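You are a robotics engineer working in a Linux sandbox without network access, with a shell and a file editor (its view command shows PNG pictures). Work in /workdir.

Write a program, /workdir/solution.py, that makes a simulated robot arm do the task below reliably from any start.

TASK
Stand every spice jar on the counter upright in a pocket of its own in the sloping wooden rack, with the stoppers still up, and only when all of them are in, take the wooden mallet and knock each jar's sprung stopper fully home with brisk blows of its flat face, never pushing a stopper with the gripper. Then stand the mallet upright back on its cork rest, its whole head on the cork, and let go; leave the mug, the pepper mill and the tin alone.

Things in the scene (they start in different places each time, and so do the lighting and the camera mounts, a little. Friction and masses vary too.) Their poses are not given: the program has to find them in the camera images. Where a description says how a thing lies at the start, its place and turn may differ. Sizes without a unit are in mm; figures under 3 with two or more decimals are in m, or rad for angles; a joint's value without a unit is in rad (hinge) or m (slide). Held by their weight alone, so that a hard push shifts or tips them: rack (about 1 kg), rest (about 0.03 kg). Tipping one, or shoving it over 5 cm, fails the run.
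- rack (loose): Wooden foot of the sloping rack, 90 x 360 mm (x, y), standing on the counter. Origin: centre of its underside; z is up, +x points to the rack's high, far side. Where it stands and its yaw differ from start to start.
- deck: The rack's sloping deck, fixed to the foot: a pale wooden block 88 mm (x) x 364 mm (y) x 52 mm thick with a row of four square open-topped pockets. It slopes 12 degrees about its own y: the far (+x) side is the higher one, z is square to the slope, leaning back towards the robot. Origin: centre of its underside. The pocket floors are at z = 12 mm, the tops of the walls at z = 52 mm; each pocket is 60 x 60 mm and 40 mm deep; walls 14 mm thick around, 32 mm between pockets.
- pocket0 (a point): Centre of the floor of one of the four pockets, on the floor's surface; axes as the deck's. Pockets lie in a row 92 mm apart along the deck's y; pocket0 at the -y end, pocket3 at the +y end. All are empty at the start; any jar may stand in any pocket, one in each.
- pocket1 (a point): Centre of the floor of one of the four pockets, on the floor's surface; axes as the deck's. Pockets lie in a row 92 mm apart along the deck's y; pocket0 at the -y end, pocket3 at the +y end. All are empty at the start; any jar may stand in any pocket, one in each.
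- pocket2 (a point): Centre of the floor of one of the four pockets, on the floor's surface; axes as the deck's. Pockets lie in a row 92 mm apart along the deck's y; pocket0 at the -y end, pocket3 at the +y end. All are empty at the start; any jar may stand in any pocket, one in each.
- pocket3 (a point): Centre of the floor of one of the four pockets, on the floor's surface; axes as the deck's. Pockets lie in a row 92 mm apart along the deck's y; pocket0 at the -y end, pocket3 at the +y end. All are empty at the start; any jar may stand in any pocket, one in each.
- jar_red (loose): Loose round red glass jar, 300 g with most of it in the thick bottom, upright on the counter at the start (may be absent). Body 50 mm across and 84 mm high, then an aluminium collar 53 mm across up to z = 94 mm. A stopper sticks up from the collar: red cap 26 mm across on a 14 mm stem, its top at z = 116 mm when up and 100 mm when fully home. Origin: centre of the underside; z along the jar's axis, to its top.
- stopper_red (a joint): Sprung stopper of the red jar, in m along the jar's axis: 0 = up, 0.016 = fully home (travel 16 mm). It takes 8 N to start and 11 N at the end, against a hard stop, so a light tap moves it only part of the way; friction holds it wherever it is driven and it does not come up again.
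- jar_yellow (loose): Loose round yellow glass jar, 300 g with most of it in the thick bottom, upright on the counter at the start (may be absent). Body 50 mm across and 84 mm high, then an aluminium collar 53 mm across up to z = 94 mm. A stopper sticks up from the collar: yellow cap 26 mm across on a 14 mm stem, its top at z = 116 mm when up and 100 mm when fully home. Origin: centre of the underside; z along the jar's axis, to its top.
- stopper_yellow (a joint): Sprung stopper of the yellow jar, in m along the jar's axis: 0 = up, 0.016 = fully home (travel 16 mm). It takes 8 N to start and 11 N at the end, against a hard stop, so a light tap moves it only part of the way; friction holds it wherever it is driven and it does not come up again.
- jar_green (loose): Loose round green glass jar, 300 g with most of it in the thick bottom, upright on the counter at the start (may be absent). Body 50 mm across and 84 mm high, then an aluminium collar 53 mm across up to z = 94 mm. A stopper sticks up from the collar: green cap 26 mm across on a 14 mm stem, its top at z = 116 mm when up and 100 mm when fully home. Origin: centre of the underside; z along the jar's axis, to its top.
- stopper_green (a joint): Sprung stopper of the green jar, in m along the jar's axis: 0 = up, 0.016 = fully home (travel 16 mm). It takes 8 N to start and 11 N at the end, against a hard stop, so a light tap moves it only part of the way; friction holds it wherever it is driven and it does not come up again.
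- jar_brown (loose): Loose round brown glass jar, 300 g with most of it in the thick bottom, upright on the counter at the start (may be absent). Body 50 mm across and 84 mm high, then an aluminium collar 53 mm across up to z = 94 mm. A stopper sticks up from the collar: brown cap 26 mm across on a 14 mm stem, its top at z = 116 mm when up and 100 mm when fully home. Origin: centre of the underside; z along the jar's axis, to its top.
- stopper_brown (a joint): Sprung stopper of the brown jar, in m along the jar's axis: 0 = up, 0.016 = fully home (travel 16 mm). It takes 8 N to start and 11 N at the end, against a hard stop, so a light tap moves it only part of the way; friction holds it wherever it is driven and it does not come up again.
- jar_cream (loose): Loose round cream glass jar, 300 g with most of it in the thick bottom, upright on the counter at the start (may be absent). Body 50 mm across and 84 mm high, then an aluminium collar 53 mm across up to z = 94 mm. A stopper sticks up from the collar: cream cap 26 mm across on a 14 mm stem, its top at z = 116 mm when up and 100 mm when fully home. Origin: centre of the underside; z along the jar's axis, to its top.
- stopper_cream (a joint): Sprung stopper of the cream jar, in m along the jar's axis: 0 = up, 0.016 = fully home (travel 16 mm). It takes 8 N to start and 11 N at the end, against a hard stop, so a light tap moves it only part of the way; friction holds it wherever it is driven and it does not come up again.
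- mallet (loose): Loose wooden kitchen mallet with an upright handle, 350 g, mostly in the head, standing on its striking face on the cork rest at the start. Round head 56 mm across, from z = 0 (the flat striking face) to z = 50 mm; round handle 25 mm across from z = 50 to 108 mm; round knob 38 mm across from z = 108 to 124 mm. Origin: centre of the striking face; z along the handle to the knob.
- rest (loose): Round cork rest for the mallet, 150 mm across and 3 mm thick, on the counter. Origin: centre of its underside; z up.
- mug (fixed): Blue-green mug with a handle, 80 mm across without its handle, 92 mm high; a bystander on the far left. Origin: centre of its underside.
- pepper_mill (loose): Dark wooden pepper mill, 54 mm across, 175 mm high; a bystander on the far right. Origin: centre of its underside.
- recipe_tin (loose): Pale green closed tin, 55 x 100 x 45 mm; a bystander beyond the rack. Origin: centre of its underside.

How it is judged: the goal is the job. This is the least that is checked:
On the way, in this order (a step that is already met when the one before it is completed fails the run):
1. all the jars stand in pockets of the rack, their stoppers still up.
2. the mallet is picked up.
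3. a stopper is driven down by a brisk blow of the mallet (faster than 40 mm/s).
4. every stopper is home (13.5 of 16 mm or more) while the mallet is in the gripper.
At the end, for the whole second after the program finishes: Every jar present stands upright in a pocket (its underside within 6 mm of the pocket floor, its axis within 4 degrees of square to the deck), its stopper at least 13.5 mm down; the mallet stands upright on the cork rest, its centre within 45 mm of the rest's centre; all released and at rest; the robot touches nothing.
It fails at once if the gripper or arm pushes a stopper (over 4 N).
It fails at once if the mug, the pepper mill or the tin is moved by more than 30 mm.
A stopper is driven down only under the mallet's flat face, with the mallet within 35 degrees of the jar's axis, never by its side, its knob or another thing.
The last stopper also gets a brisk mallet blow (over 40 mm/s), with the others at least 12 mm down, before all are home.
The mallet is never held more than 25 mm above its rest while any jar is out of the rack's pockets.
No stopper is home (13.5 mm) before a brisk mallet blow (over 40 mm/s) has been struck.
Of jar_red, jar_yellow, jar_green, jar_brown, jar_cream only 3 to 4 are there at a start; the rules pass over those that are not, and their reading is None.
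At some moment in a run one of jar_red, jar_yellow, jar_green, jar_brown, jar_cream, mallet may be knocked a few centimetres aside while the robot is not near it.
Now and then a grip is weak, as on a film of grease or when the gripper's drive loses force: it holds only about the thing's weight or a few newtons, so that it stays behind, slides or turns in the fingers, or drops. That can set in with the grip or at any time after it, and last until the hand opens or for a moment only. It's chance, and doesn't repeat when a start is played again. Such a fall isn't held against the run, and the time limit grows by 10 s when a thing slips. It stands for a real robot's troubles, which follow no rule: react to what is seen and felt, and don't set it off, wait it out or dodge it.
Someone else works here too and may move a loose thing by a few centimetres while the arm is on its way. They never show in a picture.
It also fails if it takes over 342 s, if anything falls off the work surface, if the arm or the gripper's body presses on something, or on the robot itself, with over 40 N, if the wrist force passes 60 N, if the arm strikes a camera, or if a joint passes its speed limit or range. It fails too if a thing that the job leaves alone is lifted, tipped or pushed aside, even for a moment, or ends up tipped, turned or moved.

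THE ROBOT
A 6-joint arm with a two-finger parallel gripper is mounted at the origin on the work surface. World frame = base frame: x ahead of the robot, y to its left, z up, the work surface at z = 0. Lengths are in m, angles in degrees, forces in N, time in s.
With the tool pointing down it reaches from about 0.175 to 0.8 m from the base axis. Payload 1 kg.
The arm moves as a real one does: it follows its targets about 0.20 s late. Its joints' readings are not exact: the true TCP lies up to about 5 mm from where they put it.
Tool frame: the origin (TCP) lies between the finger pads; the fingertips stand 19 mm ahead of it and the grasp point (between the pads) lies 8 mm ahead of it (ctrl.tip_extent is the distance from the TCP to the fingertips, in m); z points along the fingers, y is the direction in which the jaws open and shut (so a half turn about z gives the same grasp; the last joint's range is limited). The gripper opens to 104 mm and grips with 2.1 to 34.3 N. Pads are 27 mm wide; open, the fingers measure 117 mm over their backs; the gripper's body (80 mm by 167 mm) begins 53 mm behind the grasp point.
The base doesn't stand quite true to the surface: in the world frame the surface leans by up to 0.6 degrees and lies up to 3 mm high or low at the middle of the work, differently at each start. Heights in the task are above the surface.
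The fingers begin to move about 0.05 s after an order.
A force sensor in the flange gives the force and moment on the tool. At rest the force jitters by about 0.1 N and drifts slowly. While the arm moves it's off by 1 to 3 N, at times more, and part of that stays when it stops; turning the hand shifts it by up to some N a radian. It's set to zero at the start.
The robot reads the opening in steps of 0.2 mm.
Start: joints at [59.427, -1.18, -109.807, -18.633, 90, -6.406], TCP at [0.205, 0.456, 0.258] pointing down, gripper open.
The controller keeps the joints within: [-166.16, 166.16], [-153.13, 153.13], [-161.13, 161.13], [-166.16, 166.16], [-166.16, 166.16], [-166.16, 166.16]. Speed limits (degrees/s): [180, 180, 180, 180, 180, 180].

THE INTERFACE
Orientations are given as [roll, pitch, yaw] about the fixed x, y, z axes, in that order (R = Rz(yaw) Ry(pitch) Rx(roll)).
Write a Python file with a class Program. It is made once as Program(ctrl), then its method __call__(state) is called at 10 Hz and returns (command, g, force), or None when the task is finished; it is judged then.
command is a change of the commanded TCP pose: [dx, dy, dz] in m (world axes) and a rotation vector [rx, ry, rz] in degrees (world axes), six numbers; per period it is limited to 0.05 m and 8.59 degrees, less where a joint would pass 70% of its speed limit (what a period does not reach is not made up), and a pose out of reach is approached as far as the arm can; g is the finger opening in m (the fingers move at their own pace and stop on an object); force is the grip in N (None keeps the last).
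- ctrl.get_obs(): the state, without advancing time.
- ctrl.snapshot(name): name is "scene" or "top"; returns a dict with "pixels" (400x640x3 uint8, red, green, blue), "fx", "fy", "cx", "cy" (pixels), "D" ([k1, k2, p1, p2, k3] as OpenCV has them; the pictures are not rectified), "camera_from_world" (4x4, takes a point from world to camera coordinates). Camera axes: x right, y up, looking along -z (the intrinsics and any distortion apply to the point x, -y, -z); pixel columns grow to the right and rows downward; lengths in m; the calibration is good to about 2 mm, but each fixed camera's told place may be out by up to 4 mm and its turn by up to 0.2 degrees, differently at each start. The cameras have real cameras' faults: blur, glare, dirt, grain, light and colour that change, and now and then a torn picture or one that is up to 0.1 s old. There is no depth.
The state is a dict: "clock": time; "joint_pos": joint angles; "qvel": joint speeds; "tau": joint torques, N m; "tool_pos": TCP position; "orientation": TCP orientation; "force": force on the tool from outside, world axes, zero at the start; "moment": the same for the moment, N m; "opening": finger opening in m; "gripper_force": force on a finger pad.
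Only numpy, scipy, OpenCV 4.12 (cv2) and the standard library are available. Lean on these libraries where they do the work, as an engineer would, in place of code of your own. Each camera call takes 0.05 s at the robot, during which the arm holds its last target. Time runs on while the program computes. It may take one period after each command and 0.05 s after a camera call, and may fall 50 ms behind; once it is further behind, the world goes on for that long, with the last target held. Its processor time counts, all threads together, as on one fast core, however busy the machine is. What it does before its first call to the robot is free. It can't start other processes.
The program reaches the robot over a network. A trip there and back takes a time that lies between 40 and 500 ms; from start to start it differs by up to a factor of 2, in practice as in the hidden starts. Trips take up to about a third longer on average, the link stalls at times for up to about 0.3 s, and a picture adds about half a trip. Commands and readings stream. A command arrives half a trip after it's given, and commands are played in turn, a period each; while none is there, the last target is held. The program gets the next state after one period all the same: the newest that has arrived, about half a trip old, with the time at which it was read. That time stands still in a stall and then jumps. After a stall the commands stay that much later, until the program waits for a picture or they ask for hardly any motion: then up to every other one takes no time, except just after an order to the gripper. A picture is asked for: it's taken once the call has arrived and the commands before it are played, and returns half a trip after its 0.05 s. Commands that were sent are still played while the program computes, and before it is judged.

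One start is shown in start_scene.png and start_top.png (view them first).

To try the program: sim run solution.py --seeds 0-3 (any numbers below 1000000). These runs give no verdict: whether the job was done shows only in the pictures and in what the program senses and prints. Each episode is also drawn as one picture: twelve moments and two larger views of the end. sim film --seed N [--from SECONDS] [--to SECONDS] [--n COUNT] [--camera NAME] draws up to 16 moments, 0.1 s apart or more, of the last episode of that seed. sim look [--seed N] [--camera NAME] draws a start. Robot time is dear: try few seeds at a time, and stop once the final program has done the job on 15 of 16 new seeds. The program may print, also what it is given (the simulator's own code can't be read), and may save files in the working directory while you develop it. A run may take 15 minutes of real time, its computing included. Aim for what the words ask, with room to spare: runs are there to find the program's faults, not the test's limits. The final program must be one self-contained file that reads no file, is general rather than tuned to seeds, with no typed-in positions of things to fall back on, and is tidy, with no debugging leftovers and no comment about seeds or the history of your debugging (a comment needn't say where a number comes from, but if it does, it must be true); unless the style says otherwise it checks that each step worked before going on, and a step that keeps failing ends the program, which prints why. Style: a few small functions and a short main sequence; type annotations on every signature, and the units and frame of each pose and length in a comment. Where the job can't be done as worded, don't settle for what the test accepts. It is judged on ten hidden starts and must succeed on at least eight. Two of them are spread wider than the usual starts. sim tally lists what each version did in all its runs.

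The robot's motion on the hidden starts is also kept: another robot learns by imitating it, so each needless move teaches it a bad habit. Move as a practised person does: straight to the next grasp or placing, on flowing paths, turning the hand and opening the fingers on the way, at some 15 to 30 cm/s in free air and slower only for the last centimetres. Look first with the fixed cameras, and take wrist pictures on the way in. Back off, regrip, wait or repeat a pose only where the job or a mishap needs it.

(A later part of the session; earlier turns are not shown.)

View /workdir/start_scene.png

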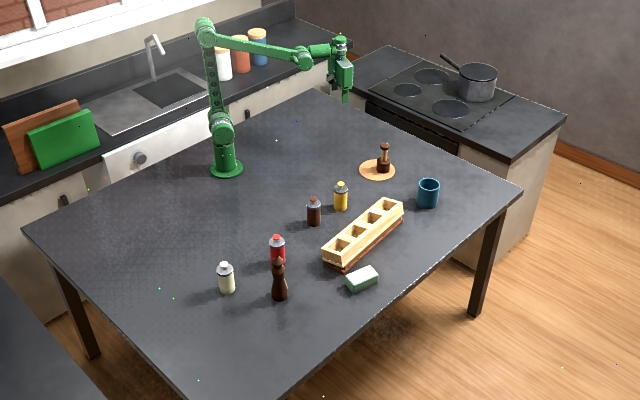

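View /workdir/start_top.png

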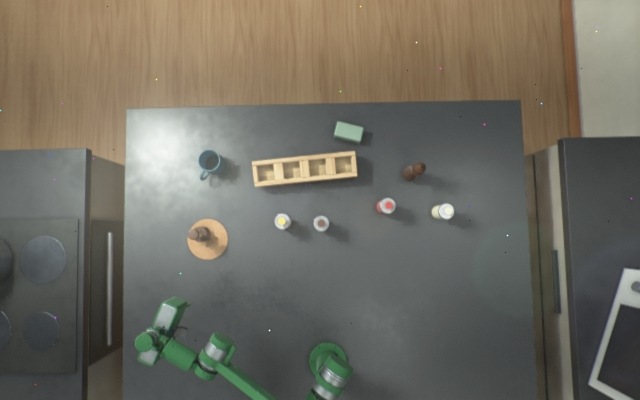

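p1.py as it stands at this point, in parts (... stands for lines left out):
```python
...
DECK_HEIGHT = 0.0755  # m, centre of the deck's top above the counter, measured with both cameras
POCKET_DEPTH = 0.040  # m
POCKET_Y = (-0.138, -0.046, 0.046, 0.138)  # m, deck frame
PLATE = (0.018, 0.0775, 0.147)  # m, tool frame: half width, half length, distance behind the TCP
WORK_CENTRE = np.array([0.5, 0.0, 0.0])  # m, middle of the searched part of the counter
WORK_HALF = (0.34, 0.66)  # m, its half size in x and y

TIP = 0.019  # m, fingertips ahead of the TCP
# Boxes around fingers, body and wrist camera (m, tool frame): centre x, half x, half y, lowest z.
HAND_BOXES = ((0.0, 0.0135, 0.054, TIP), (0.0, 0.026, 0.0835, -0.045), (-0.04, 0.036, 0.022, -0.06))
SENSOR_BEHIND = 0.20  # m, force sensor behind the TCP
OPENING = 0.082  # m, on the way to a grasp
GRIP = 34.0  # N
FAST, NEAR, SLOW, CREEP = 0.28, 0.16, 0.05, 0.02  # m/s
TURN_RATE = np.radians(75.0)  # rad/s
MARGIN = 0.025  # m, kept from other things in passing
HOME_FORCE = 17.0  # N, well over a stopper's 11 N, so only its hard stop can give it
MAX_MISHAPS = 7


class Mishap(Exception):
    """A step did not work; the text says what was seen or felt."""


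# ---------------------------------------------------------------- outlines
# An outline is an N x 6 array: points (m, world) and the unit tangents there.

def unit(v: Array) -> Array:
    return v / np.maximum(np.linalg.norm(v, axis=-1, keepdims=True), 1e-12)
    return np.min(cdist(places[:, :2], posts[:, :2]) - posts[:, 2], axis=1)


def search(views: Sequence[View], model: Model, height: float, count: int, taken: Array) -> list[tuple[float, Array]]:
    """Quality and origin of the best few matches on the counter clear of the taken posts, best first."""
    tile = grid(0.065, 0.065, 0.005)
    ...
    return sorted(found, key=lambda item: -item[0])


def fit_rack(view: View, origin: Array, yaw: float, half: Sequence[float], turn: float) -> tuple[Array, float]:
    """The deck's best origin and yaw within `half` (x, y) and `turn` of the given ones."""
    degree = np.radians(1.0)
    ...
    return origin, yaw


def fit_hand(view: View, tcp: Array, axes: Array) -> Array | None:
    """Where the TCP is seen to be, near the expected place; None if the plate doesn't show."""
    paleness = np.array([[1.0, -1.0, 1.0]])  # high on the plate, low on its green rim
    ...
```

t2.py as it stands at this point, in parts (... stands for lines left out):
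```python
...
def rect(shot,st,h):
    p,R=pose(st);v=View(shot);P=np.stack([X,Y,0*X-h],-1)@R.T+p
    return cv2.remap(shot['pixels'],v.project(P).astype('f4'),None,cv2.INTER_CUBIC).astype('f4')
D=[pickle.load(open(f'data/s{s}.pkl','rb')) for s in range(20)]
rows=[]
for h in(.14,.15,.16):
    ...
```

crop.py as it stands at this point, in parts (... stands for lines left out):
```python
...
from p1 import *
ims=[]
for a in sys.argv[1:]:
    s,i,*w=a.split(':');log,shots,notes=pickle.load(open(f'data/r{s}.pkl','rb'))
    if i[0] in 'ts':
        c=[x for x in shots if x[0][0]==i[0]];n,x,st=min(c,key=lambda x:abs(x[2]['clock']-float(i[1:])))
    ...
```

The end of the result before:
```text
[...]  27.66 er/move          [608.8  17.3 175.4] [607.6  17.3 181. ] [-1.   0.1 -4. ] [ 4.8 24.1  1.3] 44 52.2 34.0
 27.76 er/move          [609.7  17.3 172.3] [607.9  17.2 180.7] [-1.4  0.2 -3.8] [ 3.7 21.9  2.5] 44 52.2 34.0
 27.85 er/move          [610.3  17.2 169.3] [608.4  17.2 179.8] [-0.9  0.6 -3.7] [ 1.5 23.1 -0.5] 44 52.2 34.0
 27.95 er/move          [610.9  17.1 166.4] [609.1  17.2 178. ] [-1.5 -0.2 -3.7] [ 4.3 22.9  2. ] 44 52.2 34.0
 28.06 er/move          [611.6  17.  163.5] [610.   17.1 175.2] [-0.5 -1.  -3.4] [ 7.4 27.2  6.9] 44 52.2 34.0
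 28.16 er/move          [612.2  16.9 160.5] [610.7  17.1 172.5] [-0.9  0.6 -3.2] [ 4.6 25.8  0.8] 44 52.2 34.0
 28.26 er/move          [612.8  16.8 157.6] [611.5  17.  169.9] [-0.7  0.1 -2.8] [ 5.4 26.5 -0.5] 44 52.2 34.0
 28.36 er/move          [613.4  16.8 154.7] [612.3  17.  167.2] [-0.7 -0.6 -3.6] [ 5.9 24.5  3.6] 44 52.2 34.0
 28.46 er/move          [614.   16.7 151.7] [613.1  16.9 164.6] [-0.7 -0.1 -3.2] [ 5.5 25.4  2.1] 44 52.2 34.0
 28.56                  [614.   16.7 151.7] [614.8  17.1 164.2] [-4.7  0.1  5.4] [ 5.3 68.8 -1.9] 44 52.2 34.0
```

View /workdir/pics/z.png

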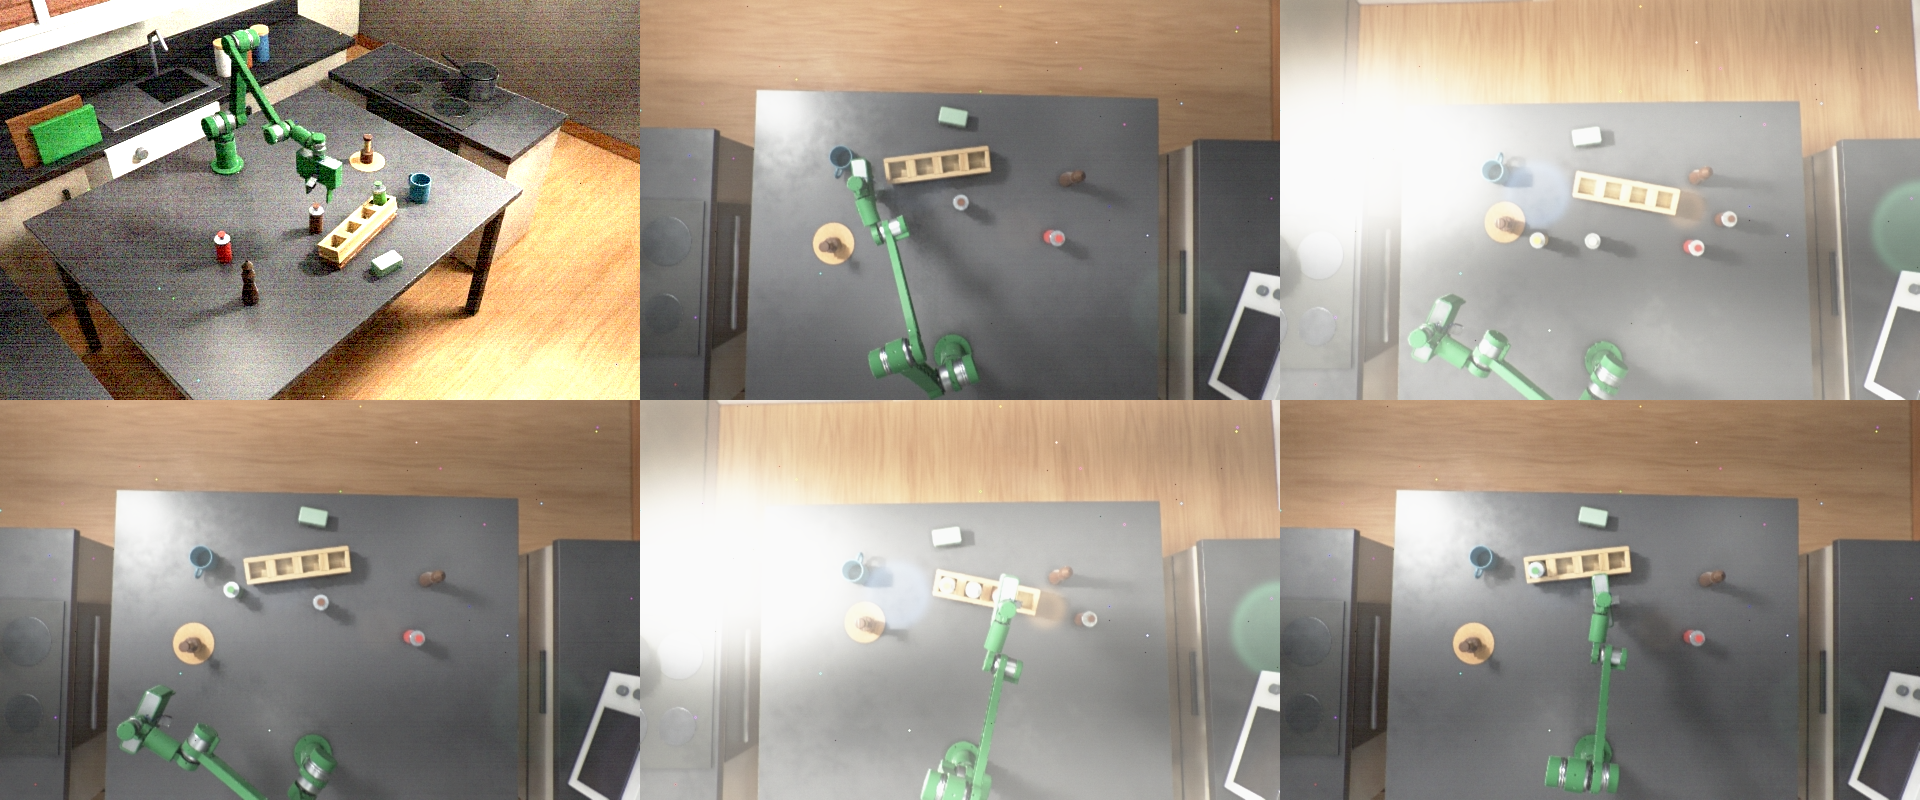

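```bash
cd /workdir; python3 - <<'E'
t=open('p1.py').read()
a=t.index('def search(');b=t.index('def fit_rack')
t=t[:a]+'''def search(views: Sequence[View], model: Model, tiles: Array, taken: Array, count: int) -> list[Array]:
    """Origins of the best few separate matches within the tiles, clear of the taken posts."""
    tile = grid(TILE / 2, TILE / 2, 0.005)
    places = (tiles[:, None] + tile).reshape(-1, 3)
    scores = np.concatenate([match(views, model, centre, tile) for centre in tiles])
    scores[room(places, taken) < 0.015] = -1
    found = []
    for _ in range(count):
        found.append(refine(views, model, places[scores.argmax()], 0.006, 0.006))
        scores[np.linalg.norm(places - found[-1], axis=1) < 0.045] = -1
    return found


'''+t[b:]
a=t.index('def fit_hand')
t=t[:a]+'''def fit_hand(view: View, tcp: Array, axes: Array, reach: float) -> Array | None:
    """Where the TCP is seen, within about `reach` of the expected place; None if the plate doesn't show."""
    paleness = np.array([[1.0, -1.3, 1.0]])  # high on the plate, low on its green rim
    slope = cv2.merge([cv2.transform(view.dx, paleness), cv2.transform(view.dy, paleness)])
    moves = grid(reach, reach, 0.0005)
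    values, tangents = view.sample(slope, plate_outline(tcp, axes), moves, True)
    inward = np.einsum("mnk,nk->mn", values.reshape(len(moves), -1, 2), tangents[:, ::-1] * np.float32([1, -1]))
    scores = inward.clip(0).mean(axis=1) * (1 - 0.15 * np.sum(moves ** 2, axis=1) / reach ** 2)
    move = moves[scores.argmax()]
    note("plate", round(scores.max(), 1))
    return tcp + move if scores.max() > 4 and np.abs(move).max() < reach - 0.0002 else None
'''
t=t.replace("PLATE = (0.018, 0.0775, 0.147)","PLATE = (0.019, 0.0775, 0.147)")
t=t.replace("its half size in x and y\n","its half size in x and y\nTILE = 0.135  # m, side of a patch over which a thing's outline hardly changes\n")
t=t.replace("SENSOR_BEHIND = 0.20  # m, force sensor behind the TCP\n","")
t=t.replace("GRIP = 34.0  # N\n","FIRM, LOOSE = 34.0, 7.0  # N: a grip to carry with, and one that a thing can swing in\n")
t=t.replace("HOME_FORCE = 17.0","HOME_FORCE = 15.0").replace("MAX_MISHAPS = 7","GIVE = 1300.0  # N/m, about how stiff the arm is over the rack\nMAX_MISHAPS = 8")
t=t.replace('''seen or felt."""
''','''seen or felt."""


class Lost(Mishap):
    """A mishap after which things have to be found afresh."""
''')
open('p1.py','w').write(t)

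t=open('p2.py').read()
a=t.index('class Counter:');b=t.index('# ---------------------------------------------------------------- planning')
t=t[:a]+'''class Counter:
    """The cameras and what they last showed."""

    def __init__(self, ctrl: Any) -> None:
        self.ctrl = ctrl
        self.shifts = {"top": np.zeros(2), "scene": np.zeros(2)}  # pixels
        self.first_views: Sequence[View] = ()  # from before anything was touched
        self.deck = WORK_CENTRE + DECK_HEIGHT * UP  # m, world: centre of the deck's top
        self.yaw = 0.0  # rad, of the deck
        self.bystanders: list[Thing] = []
        self.rest: Thing | None = None
        self.mallet: Thing | None = None
        self.jars: list[Thing] = []  # those not yet in a pocket
        self.jar_count = 0
        self.filled: set[int] = set()  # pockets with a jar
        self.knocked: set[int] = set()  # pockets whose jar's stopper is home

    def look(self, camera: str, frames: int = 1) -> View:
        shots = [self.ctrl.snapshot(camera) for _ in range(frames)]
        if frames > 1:
            shots[0] = {**shots[0], "pixels": np.median([shot["pixels"] for shot in shots], axis=0)}
        return View(shots[0], self.shifts[camera])

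    @property
    def normal(self) -> Array:
        return deck_axes(self.yaw)[:, 2]

    @property
    def across(self) -> float:
        """The hand's yaw (rad) with its jaws across the row of pockets."""
        return self.yaw + np.pi / 2

    def racked(self, pocket: int) -> Thing:
        """A jar as it would stand in the middle of this pocket."""
        axes = deck_axes(self.yaw)
        return Thing(RACKED_JAR, self.deck + axes @ (0.0, POCKET_Y[pocket], -POCKET_DEPTH), axes[:, 2])

    def rack_posts(self) -> Array:
        row = deck_axes(self.yaw)[:2, 1]
        return np.array([np.r_[self.deck[:2] + y * row, 0.048, DECK_HEIGHT] for y in np.linspace(-0.15, 0.15, 7)])

    def posts(self, but: Sequence[Thing | None] = (), also: Sequence[Thing] = ()) -> Array:
        things = [*self.bystanders, self.mallet, *self.jars, *map(self.racked, self.filled), *also]
        return np.vstack([self.rack_posts(), *(thing.posts() for thing in things if thing and thing not in but)])

    def free_spot(self, near: Array, thing: Thing) -> Array:
        """A clear place (m, world) for a thing, on the robot's side of the rack."""
        places = near * (1, 1, 0) + grid(0.3, 0.3, 0.01)
        reach = np.hypot(*places[:, :2].T)
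        good = ((room(places, self.posts([thing], [self.rest])) > 0.06) & (reach > 0.3) & (reach < 0.7)
                & ((places - self.deck) @ deck_axes(self.yaw)[:, 0] < 0))
        return places[np.argmin(np.linalg.norm(places - near, axis=1) + ~good)]

    def find_rack(self, top: View, scene: View) -> None:
        """Find the deck, and shift the scene camera's picture to agree with the top camera's."""
        half, turn = ((0.09, 0.09), 0.3) if self.jar_count else ((0.3, 0.36), 0.7)
        deck, yaw = fit_rack(top, self.deck, self.yaw, half, turn)
        if quality([top], rack_model(yaw), deck) < 0.4:
            raise Lost("the rack is not to be seen")
        self.deck, self.yaw = deck, yaw
        if not self.jar_count:
            shift = scene.project(fit_rack(scene, deck, yaw, (0.03, 0.03), 0.0)[0]) - scene.project(deck)
            scene.centre += shift
            self.shifts["scene"] += shift

    def track_rack(self, top: View) -> None:
        """Follow the deck, which a touch can shift; a far match must be clearly better than a near one."""
        deck, yaw = fit_rack(top, self.deck, self.yaw, (0.06, 0.06), 0.16)
        gain = quality([top], rack_model(yaw), deck) - quality([top], rack_model(self.yaw), self.deck)
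        note("rack", (deck - self.deck) * 1e3, round(np.degrees(yaw - self.yaw), 2), round(gain, 3))
        if gain > (0.1 if np.linalg.norm(deck - self.deck) > 0.008 else -0.01):
            self.deck, self.yaw = deck, yaw

    def seated(self, views: Sequence[View], pocket: int) -> bool:
        """Whether a pocket shows a grey collar in place of wood, and not one raised onto its rim."""
        top, jar = views[0], self.racked(pocket)
        origin = refine(views, jar.model, jar.origin, 0.003, 0.003)
        axes, turns = deck_axes(self.yaw), np.linspace(0, 2 * np.pi, 16)
        ring = origin + np.c_[0.02 * np.cos(turns), 0.02 * np.sin(turns), np.full(16, 0.094)] @ axes.T
        walls = self.deck + np.outer((-0.092, 0.0, 0.092), axes[:, 1])
        bare = WORK_CENTRE + grid(0.2, 0.4, 0.05)
        collar, wood, grey = (np.median(top.tint(points[None], 2)) for points in (ring, walls, bare))
        raised = refine(views, jar.model, jar.point(POCKET_DEPTH), 0.015, 0.009)
        fits = quality(views, jar.model, origin), quality(views, jar.model, raised)
        note("seated", pocket, round((collar - grey) / (wood - grey), 2), np.round(fits, 2), (origin - jar.origin) * 1e3)
        return collar < (wood + grey) / 2 and fits[0] > max(0.3, fits[1] - 0.03)

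    def candidates(self, views: Sequence[View], shape: Shape, count: int, taken: Array,
                   axis: Array = UP, tiles: Array | None = None) -> list[Thing]:
        """The best few matches of a shape with this axis; on the counter unless tiles are given."""
        if tiles is None:
            tiles = WORK_CENTRE + grid(WORK_HALF[0] - TILE / 2, WORK_HALF[1] - TILE / 2, TILE)
            tiles[:, 2] = shape[0][0] * np.hypot(*axis[:2])
        model = stack_model(shape, axis)
        return [Thing(shape, origin, axis, quality(views, model, origin), quality(views[1:], model, origin))
                for origin in search(views, model, tiles, taken, count)]

    def fallen(self, views: Sequence[View], shape: Shape) -> Thing:
        """The best match of a shape lying on the counter or perched on the rack that is new there."""
        def heading(angle: float) -> Array:
            return np.array([np.cos(angle), np.sin(angle), 0.0])

        taken, found = self.posts(), []
        for angle in np.radians(np.arange(0, 360, 15)):
            found += self.candidates(views, shape, 2, taken, heading(angle))
        over_rack = np.c_[self.rack_posts()[::2, :2], np.full(4, DECK_HEIGHT - 0.006)]
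        tilts = [lean * heading(angle) for lean in (0.2, 0.45) for angle in np.radians(np.arange(0, 360, 45))]
        for tilt in (0 * UP, *tilts):
            found += self.candidates(views, shape, 1, taken[len(self.rack_posts()):], unit(self.normal + tilt), over_rack)
        best = max(found, key=lambda thing: thing.fit - 0.5 * max(0.0, quality(self.first_views, thing.model, thing.origin)))
        for angle in np.radians((4, 4, -4, -4, 2, -2)):  # turn it about its middle while that fits better
            axis = Rotation.from_rotvec(angle * UP).apply(best.axis)
            model = stack_model(shape, axis)
            origin = refine(views, model, best.point(0.06) - 0.06 * axis, 0.003)
            if quality(views, model, origin) > best.fit:
                best = Thing(shape, origin, axis, quality(views, model, origin), quality(views[1:], model, origin))
        return best

    def find(self, views: Sequence[View], shape: Shape, count: int, sure: float) -> list[Thing]:
        """The `count` best matches, best first. Once work has begun, a doubtful one may have fallen."""
        upright = self.candidates(views, shape, count, self.posts(also=[] if self.jar_count or shape is not JAR
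                                                                  else [Thing(MUG, self.rest.origin)]))
        things = sorted(upright, key=lambda thing: -thing.fit)
        note("find", shape[0], [(round(t.fit, 2), t.origin) for t in things])
        if self.jar_count and things and things[-1].fit < sure:
            other = self.fallen(views, shape)
            note("fallen", other)
            things[-1] = max(things[-1], other, key=lambda thing: thing.fit)
        return things

    def find_mill(self, views: Sequence[View]) -> Thing:
        """The pepper mill is the tall brown thing that is none of the others."""
        places = WORK_CENTRE + grid(*WORK_HALF, 0.008)
        places = places[room(places, self.posts(also=[self.rest])) > 0.02]
        column = places[:, None] + np.outer(np.linspace(0.03, 0.15, 5), UP)
        brown = np.hstack([view.tint(column, 1) for view in views]).clip(0, 0.15)
        return Thing(MILL, places[np.argmax(brown.mean(axis=1) + brown.min(axis=1))])

    def survey(self) -> None:
        """Find everything afresh; the hand must be empty and out of the way."""
        views = self.look("top", 3), self.look("scene")
        self.find_rack(*views)
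        self.jars = []
        self.rest, = self.candidates(views, REST, 1, self.rack_posts())
        if self.jar_count:
            self.filled = {pocket for pocket in range(4) if self.seated(views, pocket)}
            self.knocked &= self.filled
            self.jars = [jar for jar in self.find(views, JAR, self.jar_count - len(self.filled), 0.6) if jar.fit > 0.35]
        else:
            self.first_views, self.bystanders, self.mallet = views, [], None
            self.bystanders = self.find(views, MUG, 1, 0.0)
            self.jars = [jar for jar in self.find(views, JAR, 4, 0.0) if jar.fit > 0.42]
        self.mallet = None
        self.mallet, = self.find(views, MALLET, 1, 0.45)
        seen = len(self.jars) + len(self.filled)
        if seen < max(3, self.jar_count):
            raise Lost(f"only {seen} jars are to be seen")
        if self.mallet.fit < 0.33 or self.rest.fit < 0.33:
            raise Lost("the mallet or its rest is not to be seen")
        if not self.jar_count:
            self.bystanders.append(self.find_mill(views))
        self.jar_count = seen


def follow(view: View, thing: Thing) -> bool:
    """Update a thing that may have been moved a few centimetres; False if it doesn't show."""
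    before = quality([view], thing.model, thing.origin)
    if before > 0.75 * thing.clarity:
        return True
    origin = refine([view], thing.model, thing.origin, 0.06)
    after = quality([view], thing.model, origin)
    note("follow", thing.shape[0], round(thing.clarity, 2), round(before, 2), round(after, 2), (origin - thing.origin) * 1e3)
    if after > max(before + 0.12, 0.7 * thing.clarity, 0.3):
        thing.origin, thing.clarity = origin, after
        return True
    return before > 0.5 * thing.clarity


'''+t[b:]
t=t.replace("    clarity: float = 0.0  # how well it matched in the scene camera when it was found","    fit: float = 0.0  # how well it matched when it was found\n    clarity: float = 0.0  # the same in the scene camera alone")
t=t.replace('''    def posts(self) -> list[Array]:
        lean = np.hypot(*self.axis[:2])
        return [np.r_[self.point(along)[:2], radius, self.point(along)[2] + radius * lean]
                for radius, low, high in self.shape for along in ((low, high) if self.lying else (high,))]
''','''    def posts(self) -> Array:
        lean = np.hypot(*self.axis[:2])
        return np.array([np.r_[self.point(along)[:2], radius, self.point(along)[2] + radius * lean]
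                         for radius, low, high in self.shape for along in ((low, high) if self.lying else (high,))])
''')
t=t.replace("counter.floor(pocket)","counter.racked(pocket).origin").replace("counter.floor(pockets[i]) + 0.06 * counter.normal","counter.racked(pockets[i]).point(0.06)").replace("counter.floor(pockets[i])","counter.racked(pockets[i]).origin").replace("counter.yaw + np.pi / 2)[1]","counter.across)[1]").replace("jars[i].origin + 0.03 * UP","jars[i].point(0.05)")
t=t.replace("    room = np.full(len(yaws), 0.02)","    gap = np.full(len(yaws), 0.02)").replace("room = np.minimum(room,","gap = np.minimum(gap,").replace("(0.02 - room)","(0.02 - gap)")
a=t.index('# ---------------------------------------------------------------- the arm')
t=t[:a]+'''# ---------------------------------------------------------------- the arm

@dataclass(frozen=True)
class Grip:
    hang: float  # m, from the thing's underside to the TCP
    part: float  # m, from its underside to the middle of the part between the pads
    width: float  # m, of that part


JAR_GRIP = Grip(0.090, 0.089, 0.053)  # on the collar, the palm 19 mm above the stopper
MALLET_GRIP = Grip(0.116, 0.116, 0.038)  # on the knob


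class Arm:
    """Turns paths into one command a period, and watches the load."""

    def __init__(self, state: dict[str, Any]) -> None:
        self.state = self.earlier = state
        self.pose = make_pose(state["tool_pos"], UP, np.radians(state["orientation"][2]))  # where it is sent
        self.bias = np.zeros(3)  # m, world: the TCP as seen minus as read
        self.command = np.zeros(6)
        self.opening, self.grip = state["opening"], FIRM
        self.way_out = self.pose[:3]  # m, world: the TCP rises to here before it goes sideways
        self.load: Thing | None = None  # what is held, and where it was taken from
        self.offset = np.zeros(3)  # m, tool frame: the load's underside
        self.width = 0.0  # m, opening with the load
        self.depth = 0.017  # m, that a blow is aimed past the hard stop, as the arm gives way

    @property
    def tcp(self) -> Array:
        """Where the TCP was at the last reading (m, world)."""
        return self.state["tool_pos"] + self.bias

    def feel(self, state: dict[str, Any]) -> None:
        self.earlier, self.state = self.state, state

    def step(self, pose: Array) -> Steps:
        turn = attitude(pose) * attitude(self.pose).inv()
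        self.command, self.pose = np.r_[pose[:3] - self.pose[:3], turn.as_rotvec(degrees=True)], pose
        yield
        if self.load and self.state["opening"] < self.width - 0.003:
            stayed = np.linalg.norm(self.tcp - self.load.point(self.offset[2])) < 0.06
            self.load = None
            raise (Mishap if stayed else Lost)("the load slipped out of the fingers")

    def move(self, *legs: tuple[Array, float], until: Callable[[], bool] | None = None) -> Steps:
        """Flow through (pose, speed) legs with rounded corners; True if `until` ended it."""
        poses = np.array([self.pose] + [pose for pose, _ in legs])
        changes = np.diff(poses, axis=0)
        times = np.maximum(np.linalg.norm(changes[:, :3], axis=1) / [speed for _, speed in legs],
                           np.linalg.norm(changes[:, 3:], axis=1) / TURN_RATE)
        times = np.r_[0.0, np.cumsum(times + 1e-6)]
        ticks = np.arange(-2, np.ceil(times[-1] / PERIOD) + 4) * PERIOD
        path = [np.convolve(np.interp(ticks, times, each), (0.2, 0.3, 0.3, 0.2), "valid") for each in poses.T]
        for pose in np.transpose(path):
            yield from self.step(pose)
            if until and until():
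                return True
        return False

    def wait_for(self, done: Callable[[], bool], periods: int = 12) -> Steps:
        """Hold the pose until `done`; False if that doesn't come in so many periods."""
        for _ in range(periods):
            if done():
                return True
            yield from self.step(self.pose)
        return done()

    def arrived(self) -> bool:
        elapsed = self.state["clock"] - self.earlier["clock"]
        moved = np.linalg.norm(self.state["tool_pos"] - self.earlier["tool_pos"])
        return moved < 0.03 * elapsed and np.linalg.norm(self.tcp - self.pose[:3]) < 0.01

    def weak(self) -> bool:
        return self.load is not None and self.state["gripper_force"] < 0.65 * self.grip

    def pressed(self, axis: Array, force: float) -> Callable[[], bool]:
        """A test for a push on the hand along `axis` (world) of more than `force` from now on."""
        before = self.state["force"]
        return lambda: (self.state["force"] - before) @ axis > force

    def back_off(self, why: str) -> Steps:
        """Take the pressure off after an unwanted touch."""
        back = self.tcp - self.pose[:3]
        yield from self.move((shifted(self.pose, back + 0.005 * unit(back)), FAST))
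        raise Lost(why)

    def travel(self, goal: Array, posts: Array, wary: bool = True) -> Steps:
        """Take the way out, then arch over the posts to the goal. If wary, a weak grip ends it."""
        def bumped() -> bool:
            return np.linalg.norm(self.state["force"]) > 16.0

        hang, axis = self.offset[2] if self.load else TIP, hand_axis(self.pose)
        start = shifted(self.pose, max(0.0, (self.way_out - self.pose[:3]) @ axis) * axis)
        low, far = (pose[:3] - hang * hand_axis(pose) for pose in (start, goal))
        legs = [(start, NEAR if self.load else FAST)]
        for share, height in arch(low, far, posts, hang):
            pose = start + share * (goal - start)
            legs.append((shifted(pose, (height - low[2] - share * (far[2] - low[2])) * UP), FAST))
        if (yield from self.move(*legs, until=lambda: bumped() or (wary and self.weak()))):
            if bumped():
                yield from self.back_off("the hand bumped into something")
            raise Mishap("the grip has gone weak")
        self.way_out = goal[:3] - UP

    def reach_in(self, goal: Array) -> Steps:
        """Go straight to a grasp with open fingers."""
        self.way_out = goal[:3] + 0.075 * hand_axis(goal)
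        bumped = self.pressed(hand_axis(goal), 6.0)
        yield from self.move((goal, NEAR), until=bumped)
        yield from self.wait_for(lambda: bumped() or self.arrived())
        if bumped():
            yield from self.back_off("the fingers struck something on the way in")

    def holding_at(self, underside: Array, axis: Array, yaw: float) -> Array:
        """The pose that puts the load's underside at this point (m, world)."""
        pose = make_pose(underside, axis, yaw)
        return shifted(pose, -attitude(pose).apply(self.offset))

    def lower(self, goal: Array, beyond: float) -> Steps:
        """Lower the load along the hand's axis until it touches; returns the height above the goal (m).

        Past the goal, for at most `beyond`, it goes straight down, so as not to shove the rack.
        """
        axis = hand_axis(goal)
        gap = (self.pose[:3] - goal[:3]) @ axis
        touched = self.pressed(axis, 3.5)
        yield from self.move((shifted(goal, (gap - 0.003) * axis), SLOW), (shifted(goal, 0.003 * axis), SLOW),
                             (shifted(goal, -beyond * UP), CREEP), until=touched)
        if not (yield from self.wait_for(touched, 5)):
            raise Mishap("the load finds nothing to stand on")
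        height = (self.tcp - goal[:3]) @ axis
        note("lower", (self.tcp - goal[:3]) * 1e3, self.state["force"])
        yield from self.step(shifted(goal, (height - 0.001) * axis))
        return height

    def release(self) -> Steps:
        self.load, self.opening = None, OPENING
        self.way_out = self.pose[:3] + 0.075 * hand_axis(self.pose)
        if not (yield from self.wait_for(lambda: self.state["opening"] > self.width + 0.004)):
            raise Mishap("the fingers do not open")
        self.grip = FIRM


# ---------------------------------------------------------------- the job

def look_at_hand(arm: Arm, counter: Counter, reach: float = 0.008) -> View:
    """Take the place of the resting hand from a picture of the top camera."""
    top, state = counter.look("top"), counter.ctrl.get_obs()
    axes = Rotation.from_euler("xyz", state["orientation"], degrees=True).as_matrix()
    seen = fit_hand(top, state["tool_pos"] + arm.bias, axes, reach)
    if seen is not None:
        arm.bias = seen - state["tool_pos"]
    note("locate", seen is not None, arm.bias * 1e3, (state["tool_pos"] + arm.bias - arm.pose[:3]) * 1e3)
    arm.pose = np.r_[state["tool_pos"] + arm.bias, arm.pose[3:]]
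    return top


def close_on(arm: Arm, counter: Counter, thing: Thing, grip: Grip) -> Steps:
    """Close the fingers, and meanwhile see where between them the thing stands."""
    arm.opening = grip.width - 0.007  # no further, so that they cannot snap shut on a stopper
    yield from arm.step(arm.pose)
    look_at_hand(arm, counter)
    yield from arm.step(arm.pose)
    gripped = yield from arm.wait_for(lambda: arm.state["gripper_force"] > 0.65 * arm.grip, 6)
    note("closed", arm.state["opening"], arm.state["gripper_force"])
    if abs(arm.state["opening"] - grip.width) > 0.004:
        raise Lost(f"the fingers closed to {1000 * arm.state['opening']:.0f} mm")
    if not gripped:
        raise Mishap("the grip is weak")
    arm.offset = attitude(arm.pose).inv().apply(thing.origin - arm.pose[:3]) * (1, 0, 1)  # the jaws centre it in y
    arm.load, arm.width = thing, arm.state["opening"]
    arm.way_out = arm.pose[:3] + 0.05 * hand_axis(arm.pose)
    note("offset", arm.offset * 1e3)


def stand_up(arm: Arm, counter: Counter, thing: Thing, grip: Grip) -> Steps:
    """Pinch a lying thing by its top end and swing it up over the edge of its heavy bottom."""
    radius, along = thing.shape[0][0], thing.axis
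    edge = thing.origin - radius * UP
    bearing = np.arctan2(edge[1], edge[0])
    yaw = bearing + (np.arctan2(along[1], along[0]) - bearing + np.pi / 2) % np.pi - np.pi / 2
    arc = [make_pose(edge + grip.part * (np.cos(a) * along + np.sin(a) * UP)
                     + radius * (np.cos(a) * UP - np.sin(a) * along) + PAD * UP, UP, yaw)
           for a in np.linspace(0, np.pi / 2, 10)]
    arm.opening, arm.grip = grip.width + 0.022, LOOSE
    yield from arm.travel(shifted(arc[0], 0.075 * UP), counter.posts([thing]))
    yield from arm.reach_in(arc[0])
    yield from close_on(arm, counter, thing, grip)
    yield from arm.move(*((pose, 0.1) for pose in arc))
    yield from arm.wait_for(arm.arrived)
    yield from arm.release()
    thing.origin, thing.axis, thing.clarity = edge - radius * along, UP, 0.5


def reach_over(arm: Arm, counter: Counter, thing: Thing, grip: Grip) -> Steps:
    """Go to just above a thing, standing it up first if it has fallen over."""
    if thing.lying:
        yield from stand_up(arm, counter, thing, grip)
    posts = counter.posts([thing])
    yaw, _ = grasp_yaw(thing.point(grip.hang), posts, counter.across)
    arm.opening, arm.grip = OPENING, FIRM
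    yield from arm.travel(make_pose(thing.point(thing.shape[-1][2] + TIP + 0.03), thing.axis, yaw), posts)


def grasp(arm: Arm, counter: Counter, scene: View, thing: Thing, grip: Grip) -> Steps:
    """From just above a thing, go down to where this picture shows it and take it."""
    if not follow(scene, thing) and np.linalg.norm(thing.origin - counter.doubted) > 0.005:
        counter.doubted = thing.origin
        raise Lost("the thing to grasp is not where it was")
    yaw, _ = grasp_yaw(thing.point(grip.hang), counter.posts([thing]), arm.pose[5])
    goal = make_pose(thing.point(grip.hang), thing.axis, yaw)
    above = shifted(goal, ((arm.pose[:3] - goal[:3]) @ thing.axis) * thing.axis)
    if np.linalg.norm(above[:3] - arm.pose[:3]) > 0.008 or abs(yaw - arm.pose[5]) > 0.2:
        yield from arm.move((above, NEAR))
    yield from arm.reach_in(goal)
    yield from close_on(arm, counter, thing, grip)


def set_down(arm: Arm, counter: Counter) -> Steps:
    """Stand the load on the nearest clear place, to take it anew."""
    thing = arm.load
    underside = arm.pose[:3] + attitude(arm.pose).apply(arm.offset)
    spot = thing.origin
    if np.linalg.norm((underside - spot)[:2]) > 0.03 or spot[2] > 0.02:
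        spot = counter.free_spot(underside, thing)
    else:
        arm.way_out = spot - UP
    goal = arm.holding_at(spot, UP, arm.pose[5])
    if underside[2] > spot[2] + 0.03:
        yield from arm.travel(shifted(goal, 0.025 * UP), counter.posts([thing]), wary=False)
    yield from arm.wait_for(arm.arrived)
    thing.origin, thing.axis = spot, UP
    yield from arm.lower(goal, 0.04)
    yield from arm.release()


def step_aside(arm: Arm, counter: Counter) -> Steps:
    """Draw the hand back towards the base, out of the cameras' way."""
    arm.opening = OPENING
    yield from arm.travel(make_pose(0.25 * unit(arm.pose[:3] * (1, 1, 0)) + 0.26 * UP, UP, arm.pose[5]), counter.posts())
    yield from arm.wait_for(arm.arrived)


def miss_at_rim(arm: Arm, counter: Counter, pocket: int) -> Array:
    """How far (m, world) a held jar that rests on a pocket's rim is from the middle of the pocket."""
    counter.track_rack(counter.look("top"))
    scene, axes = counter.look("scene", 2), deck_axes(counter.yaw)
    mouth = counter.racked(pocket).point(POCKET_DEPTH)
    outline = stack_model(JAR, counter.normal)(mouth, scene.eye)
    outline = outline[(outline[:, :3] - mouth) @ counter.normal < 0.05]  # the part below the fingers
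    moves = grid(0.02, 0.02, 0.0005) @ axes.T
    miss = moves[scene.match(outline, moves, True).argmax()]
    note("miss", miss @ axes * 1e3)
    return miss


def insert(arm: Arm, counter: Counter, pocket: int) -> Steps:
    """Carry the held jar to a pocket and stand it on the floor there."""
    def seat(height: float) -> Array:
        return arm.holding_at(counter.racked(pocket).point(height), counter.normal, counter.across)

    yield from arm.travel(seat(POCKET_DEPTH + 0.018), counter.posts([arm.load]))
    yield from arm.wait_for(arm.arrived)
    counter.track_rack(look_at_hand(arm, counter))
    for _ in range(3):
        height = yield from arm.lower(seat(0.0), 0.018)
        if height < POCKET_DEPTH - 0.014:
            return
        yield from arm.wait_for(arm.arrived)
        miss = miss_at_rim(arm, counter, pocket)
        print(f"The jar met the rim, {1000 * np.linalg.norm(miss):.0f} mm off centre.")
        yield from arm.move((shifted(arm.pose, 0.008 * counter.normal), SLOW))
        yield from arm.wait_for(arm.arrived)
        arm.offset += attitude(arm.pose).inv().apply(miss)
    arm.way_out = arm.pose[:3] + 0.02 * counter.normal
    raise Mishap("the jar does not go into its pocket")


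def rack_jar(arm: Arm, counter: Counter) -> Steps:
    """Take the next jar to its pocket."""
    jar, pocket = next_jar(counter, arm.pose[:3])
    yield from reach_over(arm, counter, jar, JAR_GRIP)
    scene = counter.look("scene")
    for other in (*counter.jars, counter.mallet):
        if other is not jar:
            follow(scene, other)
    yield from grasp(arm, counter, scene, jar, JAR_GRIP)
    yield from insert(arm, counter, pocket)
    counter.jars.remove(jar)
    counter.filled.add(pocket)
    yield from arm.release()


def take_mallet(arm: Arm, counter: Counter) -> Steps:
    """Make sure that all the jars are in, then pick up the mallet."""
    yield from reach_over(arm, counter, counter.mallet, MALLET_GRIP)
    views = counter.look("top"), counter.look("scene")
    counter.track_rack(views[0])
    if not all([counter.seated(views, pocket) for pocket in counter.filled]):
        raise Lost("a jar is not seated in its pocket")
    if counter.jar_count < 4 and counter.candidates(views, JAR, 1, counter.posts())[0].fit > 0.55:
        counter.jar_count += 1
        raise Lost("one more jar stands on the counter")
    yield from grasp(arm, counter, views[1], counter.mallet, MALLET_GRIP)


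def blow(arm: Arm, raised: Array, struck: Array) -> Steps:
    """Swing down to one pose and back to the other; returns the force (N) that the blow held."""
    axis = hand_axis(raised)
    forces, heights = [], []

    def record() -> bool:
        forces.append(arm.state["force"] @ axis)
        heights.append(arm.tcp @ axis)
        return False

    yield from arm.move((struck, FAST), until=record)
    yield from arm.move((raised, FAST), until=record)
    yield from arm.wait_for(lambda: record() or heights[-1] > min(heights) + 0.001)
    note("blow", np.array(forces) - np.median(forces[:4]), round(1e3 * (min(heights) - raised[:3] @ axis + .15), 1), arm.depth)
    return sorted(forces)[-2] - np.median(forces[:4])


def knock(arm: Arm, counter: Counter, pocket: int, look: bool) -> Steps:
    """Strike a stopper until a blow meets its hard stop."""
    def face_at(height: float) -> Array:
        return arm.holding_at(counter.racked(pocket).point(height), counter.normal, counter.across)

    yield from arm.travel(face_at(0.150), counter.posts([arm.load]))
    if look:
        yield from arm.wait_for(arm.arrived)
        top = look_at_hand(arm, counter)
        counter.track_rack(top)
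        counter.rest.origin = refine([top], counter.rest.model, counter.rest.origin, 0.05)
    for _ in range(4):
        force = yield from blow(arm, face_at(0.150), shifted(face_at(0.100), -arm.depth * UP))
        if force < 6.0 or arm.weak():
            raise Mishap("the mallet slides in the fingers")
        arm.depth += np.clip((HOME_FORCE + 6.0 - force) / GIVE, -0.006, 0.006)
        if force > HOME_FORCE:
            counter.knocked.add(pocket)
            return
    raise Mishap("a stopper does not reach its stop")


def return_mallet(arm: Arm, counter: Counter) -> Steps:
    """Stand the mallet in the middle of its rest and draw the hand up."""
    mallet, middle = counter.mallet, counter.rest.point(REST[0][2])
    posts = counter.posts([mallet])
    yaw, _ = grasp_yaw(middle + MALLET_GRIP.hang * UP, posts, arm.pose[5])
    goal = arm.holding_at(middle, UP, yaw)
    yield from arm.travel(shifted(goal, 0.025 * UP), posts, wary=False)
    mallet.origin, mallet.axis = middle, UP
    yield from arm.lower(goal, 0.04)
    yield from arm.release()
    yield from arm.move((shifted(arm.pose, 0.09 * UP), FAST))
    yield from arm.wait_for(arm.arrived)
    if not (follow(counter.look("scene"), mallet) and mallet_at_rest(counter)):
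        raise Lost("the mallet is not seen standing on its rest")


def mallet_at_rest(counter: Counter) -> bool:
    mallet = counter.mallet
    return mallet.axis[2] > 0.99 and np.linalg.norm(mallet.origin - counter.rest.origin) < 0.035


def work(arm: Arm, counter: Counter) -> Steps:
    """Do what is left of the job."""
    while counter.jars:
        yield from rack_jar(arm, counter)
    if counter.knocked == counter.filled and mallet_at_rest(counter):
        return
    yield from take_mallet(arm, counter)
    pockets = sorted(counter.filled - counter.knocked, reverse=True)
    for pocket in pockets:
        yield from knock(arm, counter, pocket, look=pocket == pockets[0])
    yield from return_mallet(arm, counter)


def job(arm: Arm, counter: Counter) -> Steps:
    """The main sequence; after a mishap it goes on from how things then stand."""
    lost = True
    for _ in range(MAX_MISHAPS):
        try:
            if arm.load:
                yield from set_down(arm, counter)
            if lost:
                if counter.jar_count:
                    yield from step_aside(arm, counter)
                counter.survey()
                look_at_hand(arm, counter, 0.014)
                lost = False
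            yield from work(arm, counter)
            print("Done: the jars are racked, their stoppers home, and the mallet is on its rest.")
            return
        except Mishap as why:
            print(f"Mishap at {arm.state['clock']:.1f} s: {why}.")
            lost = lost or isinstance(why, Lost)
    print(f"Giving up after {MAX_MISHAPS} mishaps.")


class Program:
    def __init__(self, ctrl: Any) -> None:
        cv2.setNumThreads(1)
        self.counter = Counter(ctrl)
        self.arm: Arm | None = None
        self.steps: Steps | None = None

    def __call__(self, state: dict[str, Any]) -> tuple[Array, float, float] | None:
        if self.arm is None:
            self.arm = Arm(state)
            self.steps = job(self.arm, self.counter)
        self.arm.feel(state)
        try:
            next(self.steps)
        except StopIteration:
            return None
        return self.arm.command, self.arm.opening, self.arm.grip
'''
t=t.replace("stopper is home\n","stopper is home\n        self.doubted = np.zeros(3)  # m, world: where a thing last failed to show under the hand\n")
open('p2.py','w').write(t)
t=open('p1.py').read().replace("TIP = 0.019  # m, fingertips ahead of the TCP","TIP, PAD = 0.019, 0.008  # m, fingertips and grasp point ahead of the TCP");open('p1.py','w').write(t)
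E
cat > t8.py <<'E'
from off import *
for s in range(20):
    d=pickle.load(open(f'data/s{s}.pkl','rb'));c=Counter(Fake(d));N.clear();c.survey()
    f=[n for n in N if n[0]=='find'];N.clear();r=[c.seated(c.first_views,k) for k in range(4)]
    print(s,len(c.jars),[(q,round(o[2]*1e3)) for q,o in f[1][2]],round(c.mallet.fit,2),round(c.rest.fit,2),'empty',any(r),[(float(round(n[2],2)),float(n[3][0])) for n in N])
for s in (4,6,7,8,9,10):
    log,shots,notes=pickle.load(open(f'data/r{s}.pkl','rb'))
    d={'top':[x[1] for x in shots[:3]],'scene':[shots[3][1]]};c=Counter(Fake(d));c.survey()
    T=[float(n.split()[0]) for n in notes if 'seated' in n][0]
    v=[View(x[1],c.shifts[x[0]]) for x in shots if x[2]['clock']>T][:2];N.clear();c.track_rack(v[0])
    print(s,[bool(c.seated(v,k)) for k in range(4)]);[print('  ',*n) for n in N]
E
python3 t8.py
```

```text
0 4 [(0.78, 4), (0.72, 0), (0.68, 1), (0.67, 2)] 0.49 0.66 empty False [(1.2400000095367432, 0.18), (1.3200000524520874, 0.2), (1.2699999809265137, 0.08), (1.0199999809265137, 0.12)]
1 4 [(0.79, 0), (0.75, -1), (0.73, -1), (0.69, 3)] 0.51 0.78 empty False [(2.049999952316284, 0.18), (1.8700000047683716, 0.22), (1.7699999809265137, 0.21), (1.75, 0.18)]
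2 4 [(0.79, -2), (0.75, -2), (0.73, 0), (0.67, -1)] 0.53 0.87 empty False [(1.4500000476837158, 0.19), (1.4600000381469727, 0.12), (1.4600000381469727, 0.16), (1.4500000476837158, 0.14)]
3 4 [(0.78, -2), (0.78, 0), (0.75, -2), (0.73, -4)] 0.5 0.83 empty False [(2.0199999809265137, 0.22), (2.119999885559082, 0.17), (2.2200000286102295, 0.14), (2.259999990463257, 0.11)]
4 4 [(0.81, 2), (0.79, 2), (0.78, 1), (0.65, 1)] 0.52 0.86 empty False [(1.1200000047683716, 0.25), (1.100000023841858, 0.24), (1.190000057220459, 0.17), (1.190000057220459, 0.19)]
5 4 [(0.71, -3), (0.71, -5), (0.63, -3), (0.52, -1)] 0.48 0.62 empty False [(1.6699999570846558, 0.21), (1.5700000524520874, 0.17), (1.399999976158142, 0.21), (1.4199999570846558, 0.14)]
6 3 [(0.82, 2), (0.74, 2), (0.69, 3), (0.33, -1)] 0.44 0.77 empty False [(1.1799999475479126, 0.16), (1.3200000524520874, 0.14), (1.2699999809265137, 0.15), (1.309999942779541, 0.18)]
7 3 [(0.75, 1), (0.74, 2), (0.73, 2), (0.36, -3)] 0.55 0.79 empty False [(1.649999976158142, 0.23), (1.5700000524520874, 0.16), (1.4900000095367432, 0.13), (1.6200000047683716, 0.09)]
8 4 [(0.83, 2), (0.81, 2), (0.78, 2), (0.68, 1)] 0.59 0.57 empty False [(1.1299999952316284, 0.14), (1.059999942779541, 0.14), (1.149999976158142, 0.1), (1.090000033378601, 0.17)]
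9 3 [(0.75, 0), (0.71, 2), (0.65, 1), (0.19, -2)] 0.51 0.79 empty False [(4.949999809265137, 0.11), (4.96999979019165, 0.06), (4.159999847412109, 0.14), (3.0399999618530273, 0.1)]
10 3 [(0.82, 2), (0.76, -1), (0.72, 1), (0.36, 7)] 0.53 0.84 empty False [(1.6699999570846558, 0.21), (1.6799999475479126, 0.1), (1.7699999809265137, 0.15), (1.7100000381469727, 0.1)]
11 4 [(0.8, 0), (0.76, 1), (0.7, -4), (0.67, -1)] 0.41 0.8 empty False [(9.489999771118164, 0.17), (9.229999542236328, 0.17), (7.5, 0.16), (8.300000190734863, 0.14)]
12 3 [(0.75, 1), (0.75, -6), (0.67, -1), (0.32, 0)] 0.51 0.88 empty False [(1.4700000286102295, 0.24), (1.4500000476837158, 0.33), (1.4700000286102295, 0.23), (1.5, 0.18)]
13 3 [(0.77, 0), (0.76, 1), (0.69, 1), (0.23, -8)] 0.52 0.86 empty False [(1.2300000190734863, 0.13), (1.0800000429153442, 0.18), (0.8999999761581421, 0.18), (0.9100000262260437, 0.07)]
14 3 [(0.76, 2), (0.73, -1), (0.44, -2), (0.23, -8)] 0.46 0.85 empty False [(1.399999976158142, 0.17), (1.2400000095367432, 0.1), (1.100000023841858, 0.12), (1.0099999904632568, 0.16)]
15 3 [(0.82, -2), (0.76, -7), (0.73, -3), (0.25, -8)] 0.57 0.87 empty False [(1.5499999523162842, 0.12), (1.4600000381469727, 0.16), (1.4199999570846558, 0.1), (1.5, 0.09)]
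16 4 [(0.79, 1), (0.78, 1), (0.78, 2), (0.78, -2)] 0.52 0.78 empty False [(1.190000057220459, 0.15), (1.190000057220459, 0.15), (1.1299999952316284, 0.15), (1.0199999809265137, 0.1)]
17 3 [(0.8, 1), (0.78, 4), (0.67, 5), (0.39, 8)] 0.47 0.56 empty False [(1.7100000381469727, 0.13), (1.7599999904632568, 0.12), (1.7699999809265137, 0.14), (1.75, 0.13)]
18 4 [(0.8, -1), (0.75, -1), (0.7, -4), (0.66, -1)] 0.49 0.74 empty False [(3.0299999713897705, 0.18), (2.9800000190734863, 0.22), (3.190000057220459, 0.14), (3.0, 0.12)]
19 3 [(0.82, 2), (0.77, 0), (0.66, 4), (0.37, 8)] 0.49 0.79 empty False [(0.949999988079071, 0.15), (0.9800000190734863, 0.13), (1.0299999713897705, 0.07), (0.9300000071525574, 0.16)]
4 [True, True, True, True]
   rack [ 0.5 -1.   0. ] -0.5 0.012
   seated 0 0.02 [0.69 0.5 ] [6.   0.33 2.  ]
   seated 1 0.04 [0.68 0.54] [5.33 0.67 3.  ]
   seated 2 0.06 [0.67 0.53] [6.   0.67 1.  ]
   seated 3 0.07 [0.53 0.31] [3.67 0.   3.  ]
6 [True, True, True, False]
   rack [8.5 0.  0. ] 0.75 0.254
   seated 0 0.09 [0.57 0.4 ] [-3.  4.  2.]
   seated 1 0.07 [0.42 0.35] [-3.33 -1.   -1.  ]
   seated 2 0.05 [0.49 0.38] [-0.67 -2.67  1.  ]
   seated 3 1.12 [0.08 0.17] [ 5. -5. -4.]
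7 [True, False, True, True]
   rack [17.5 -3.   0. ] 3.0 0.386
   seated 0 0.02 [0.66 0.46] [-0.34  0.67  2.  ]
   seated 1 0.94 [0.22 0.26] [ 4.    3.33 -2.  ]
   seated 2 0.04 [0.66 0.44] [ 1.   -0.67  1.  ]
   seated 3 0.09 [0.65 0.46] [ 1. -2.  4.]
8 [True, True, True, True]
   rack [7. 1. 0.] -0.5 0.27
   seated 0 0.06 [0.72 0.55] [3.67 0.   2.  ]
   seated 1 0.13 [0.72 0.51] [0.67 0.34 2.  ]
   seated 2 0.1 [0.71 0.52] [1.   4.33 4.  ]
   seated 3 0.1 [0.55 0.4 ] [-0.33 -2.    0.  ]
9 [True, True, True, False]
   rack [19.   0.5  0. ] -2.25 0.416
   seated 0 -0.03 [0.52 0.46] [2.33 2.33 1.  ]
   seated 1 -0.03 [0.44 0.29] [3.67 3.   1.  ]
   seated 2 -0.0 [0.43 0.34] [ 2.67 -1.34  4.  ]
   seated 3 1.07 [0.07 0.15] [4.   0.67 2.  ]
10 [True, False, True, True]
   rack [ 2.5 -0.5  0. ] -0.5 0.042
   seated 0 0.09 [0.67 0.5 ] [3.67 2.   2.  ]
   seated 1 0.87 [0.23 0.31] [ 6.99 -2.67  4.  ]
   seated 2 0.11 [0.72 0.53] [1.33 0.   2.  ]
   seated 3 0.16 [0.5  0.37] [ 3.33 -3.    3.  ]
```

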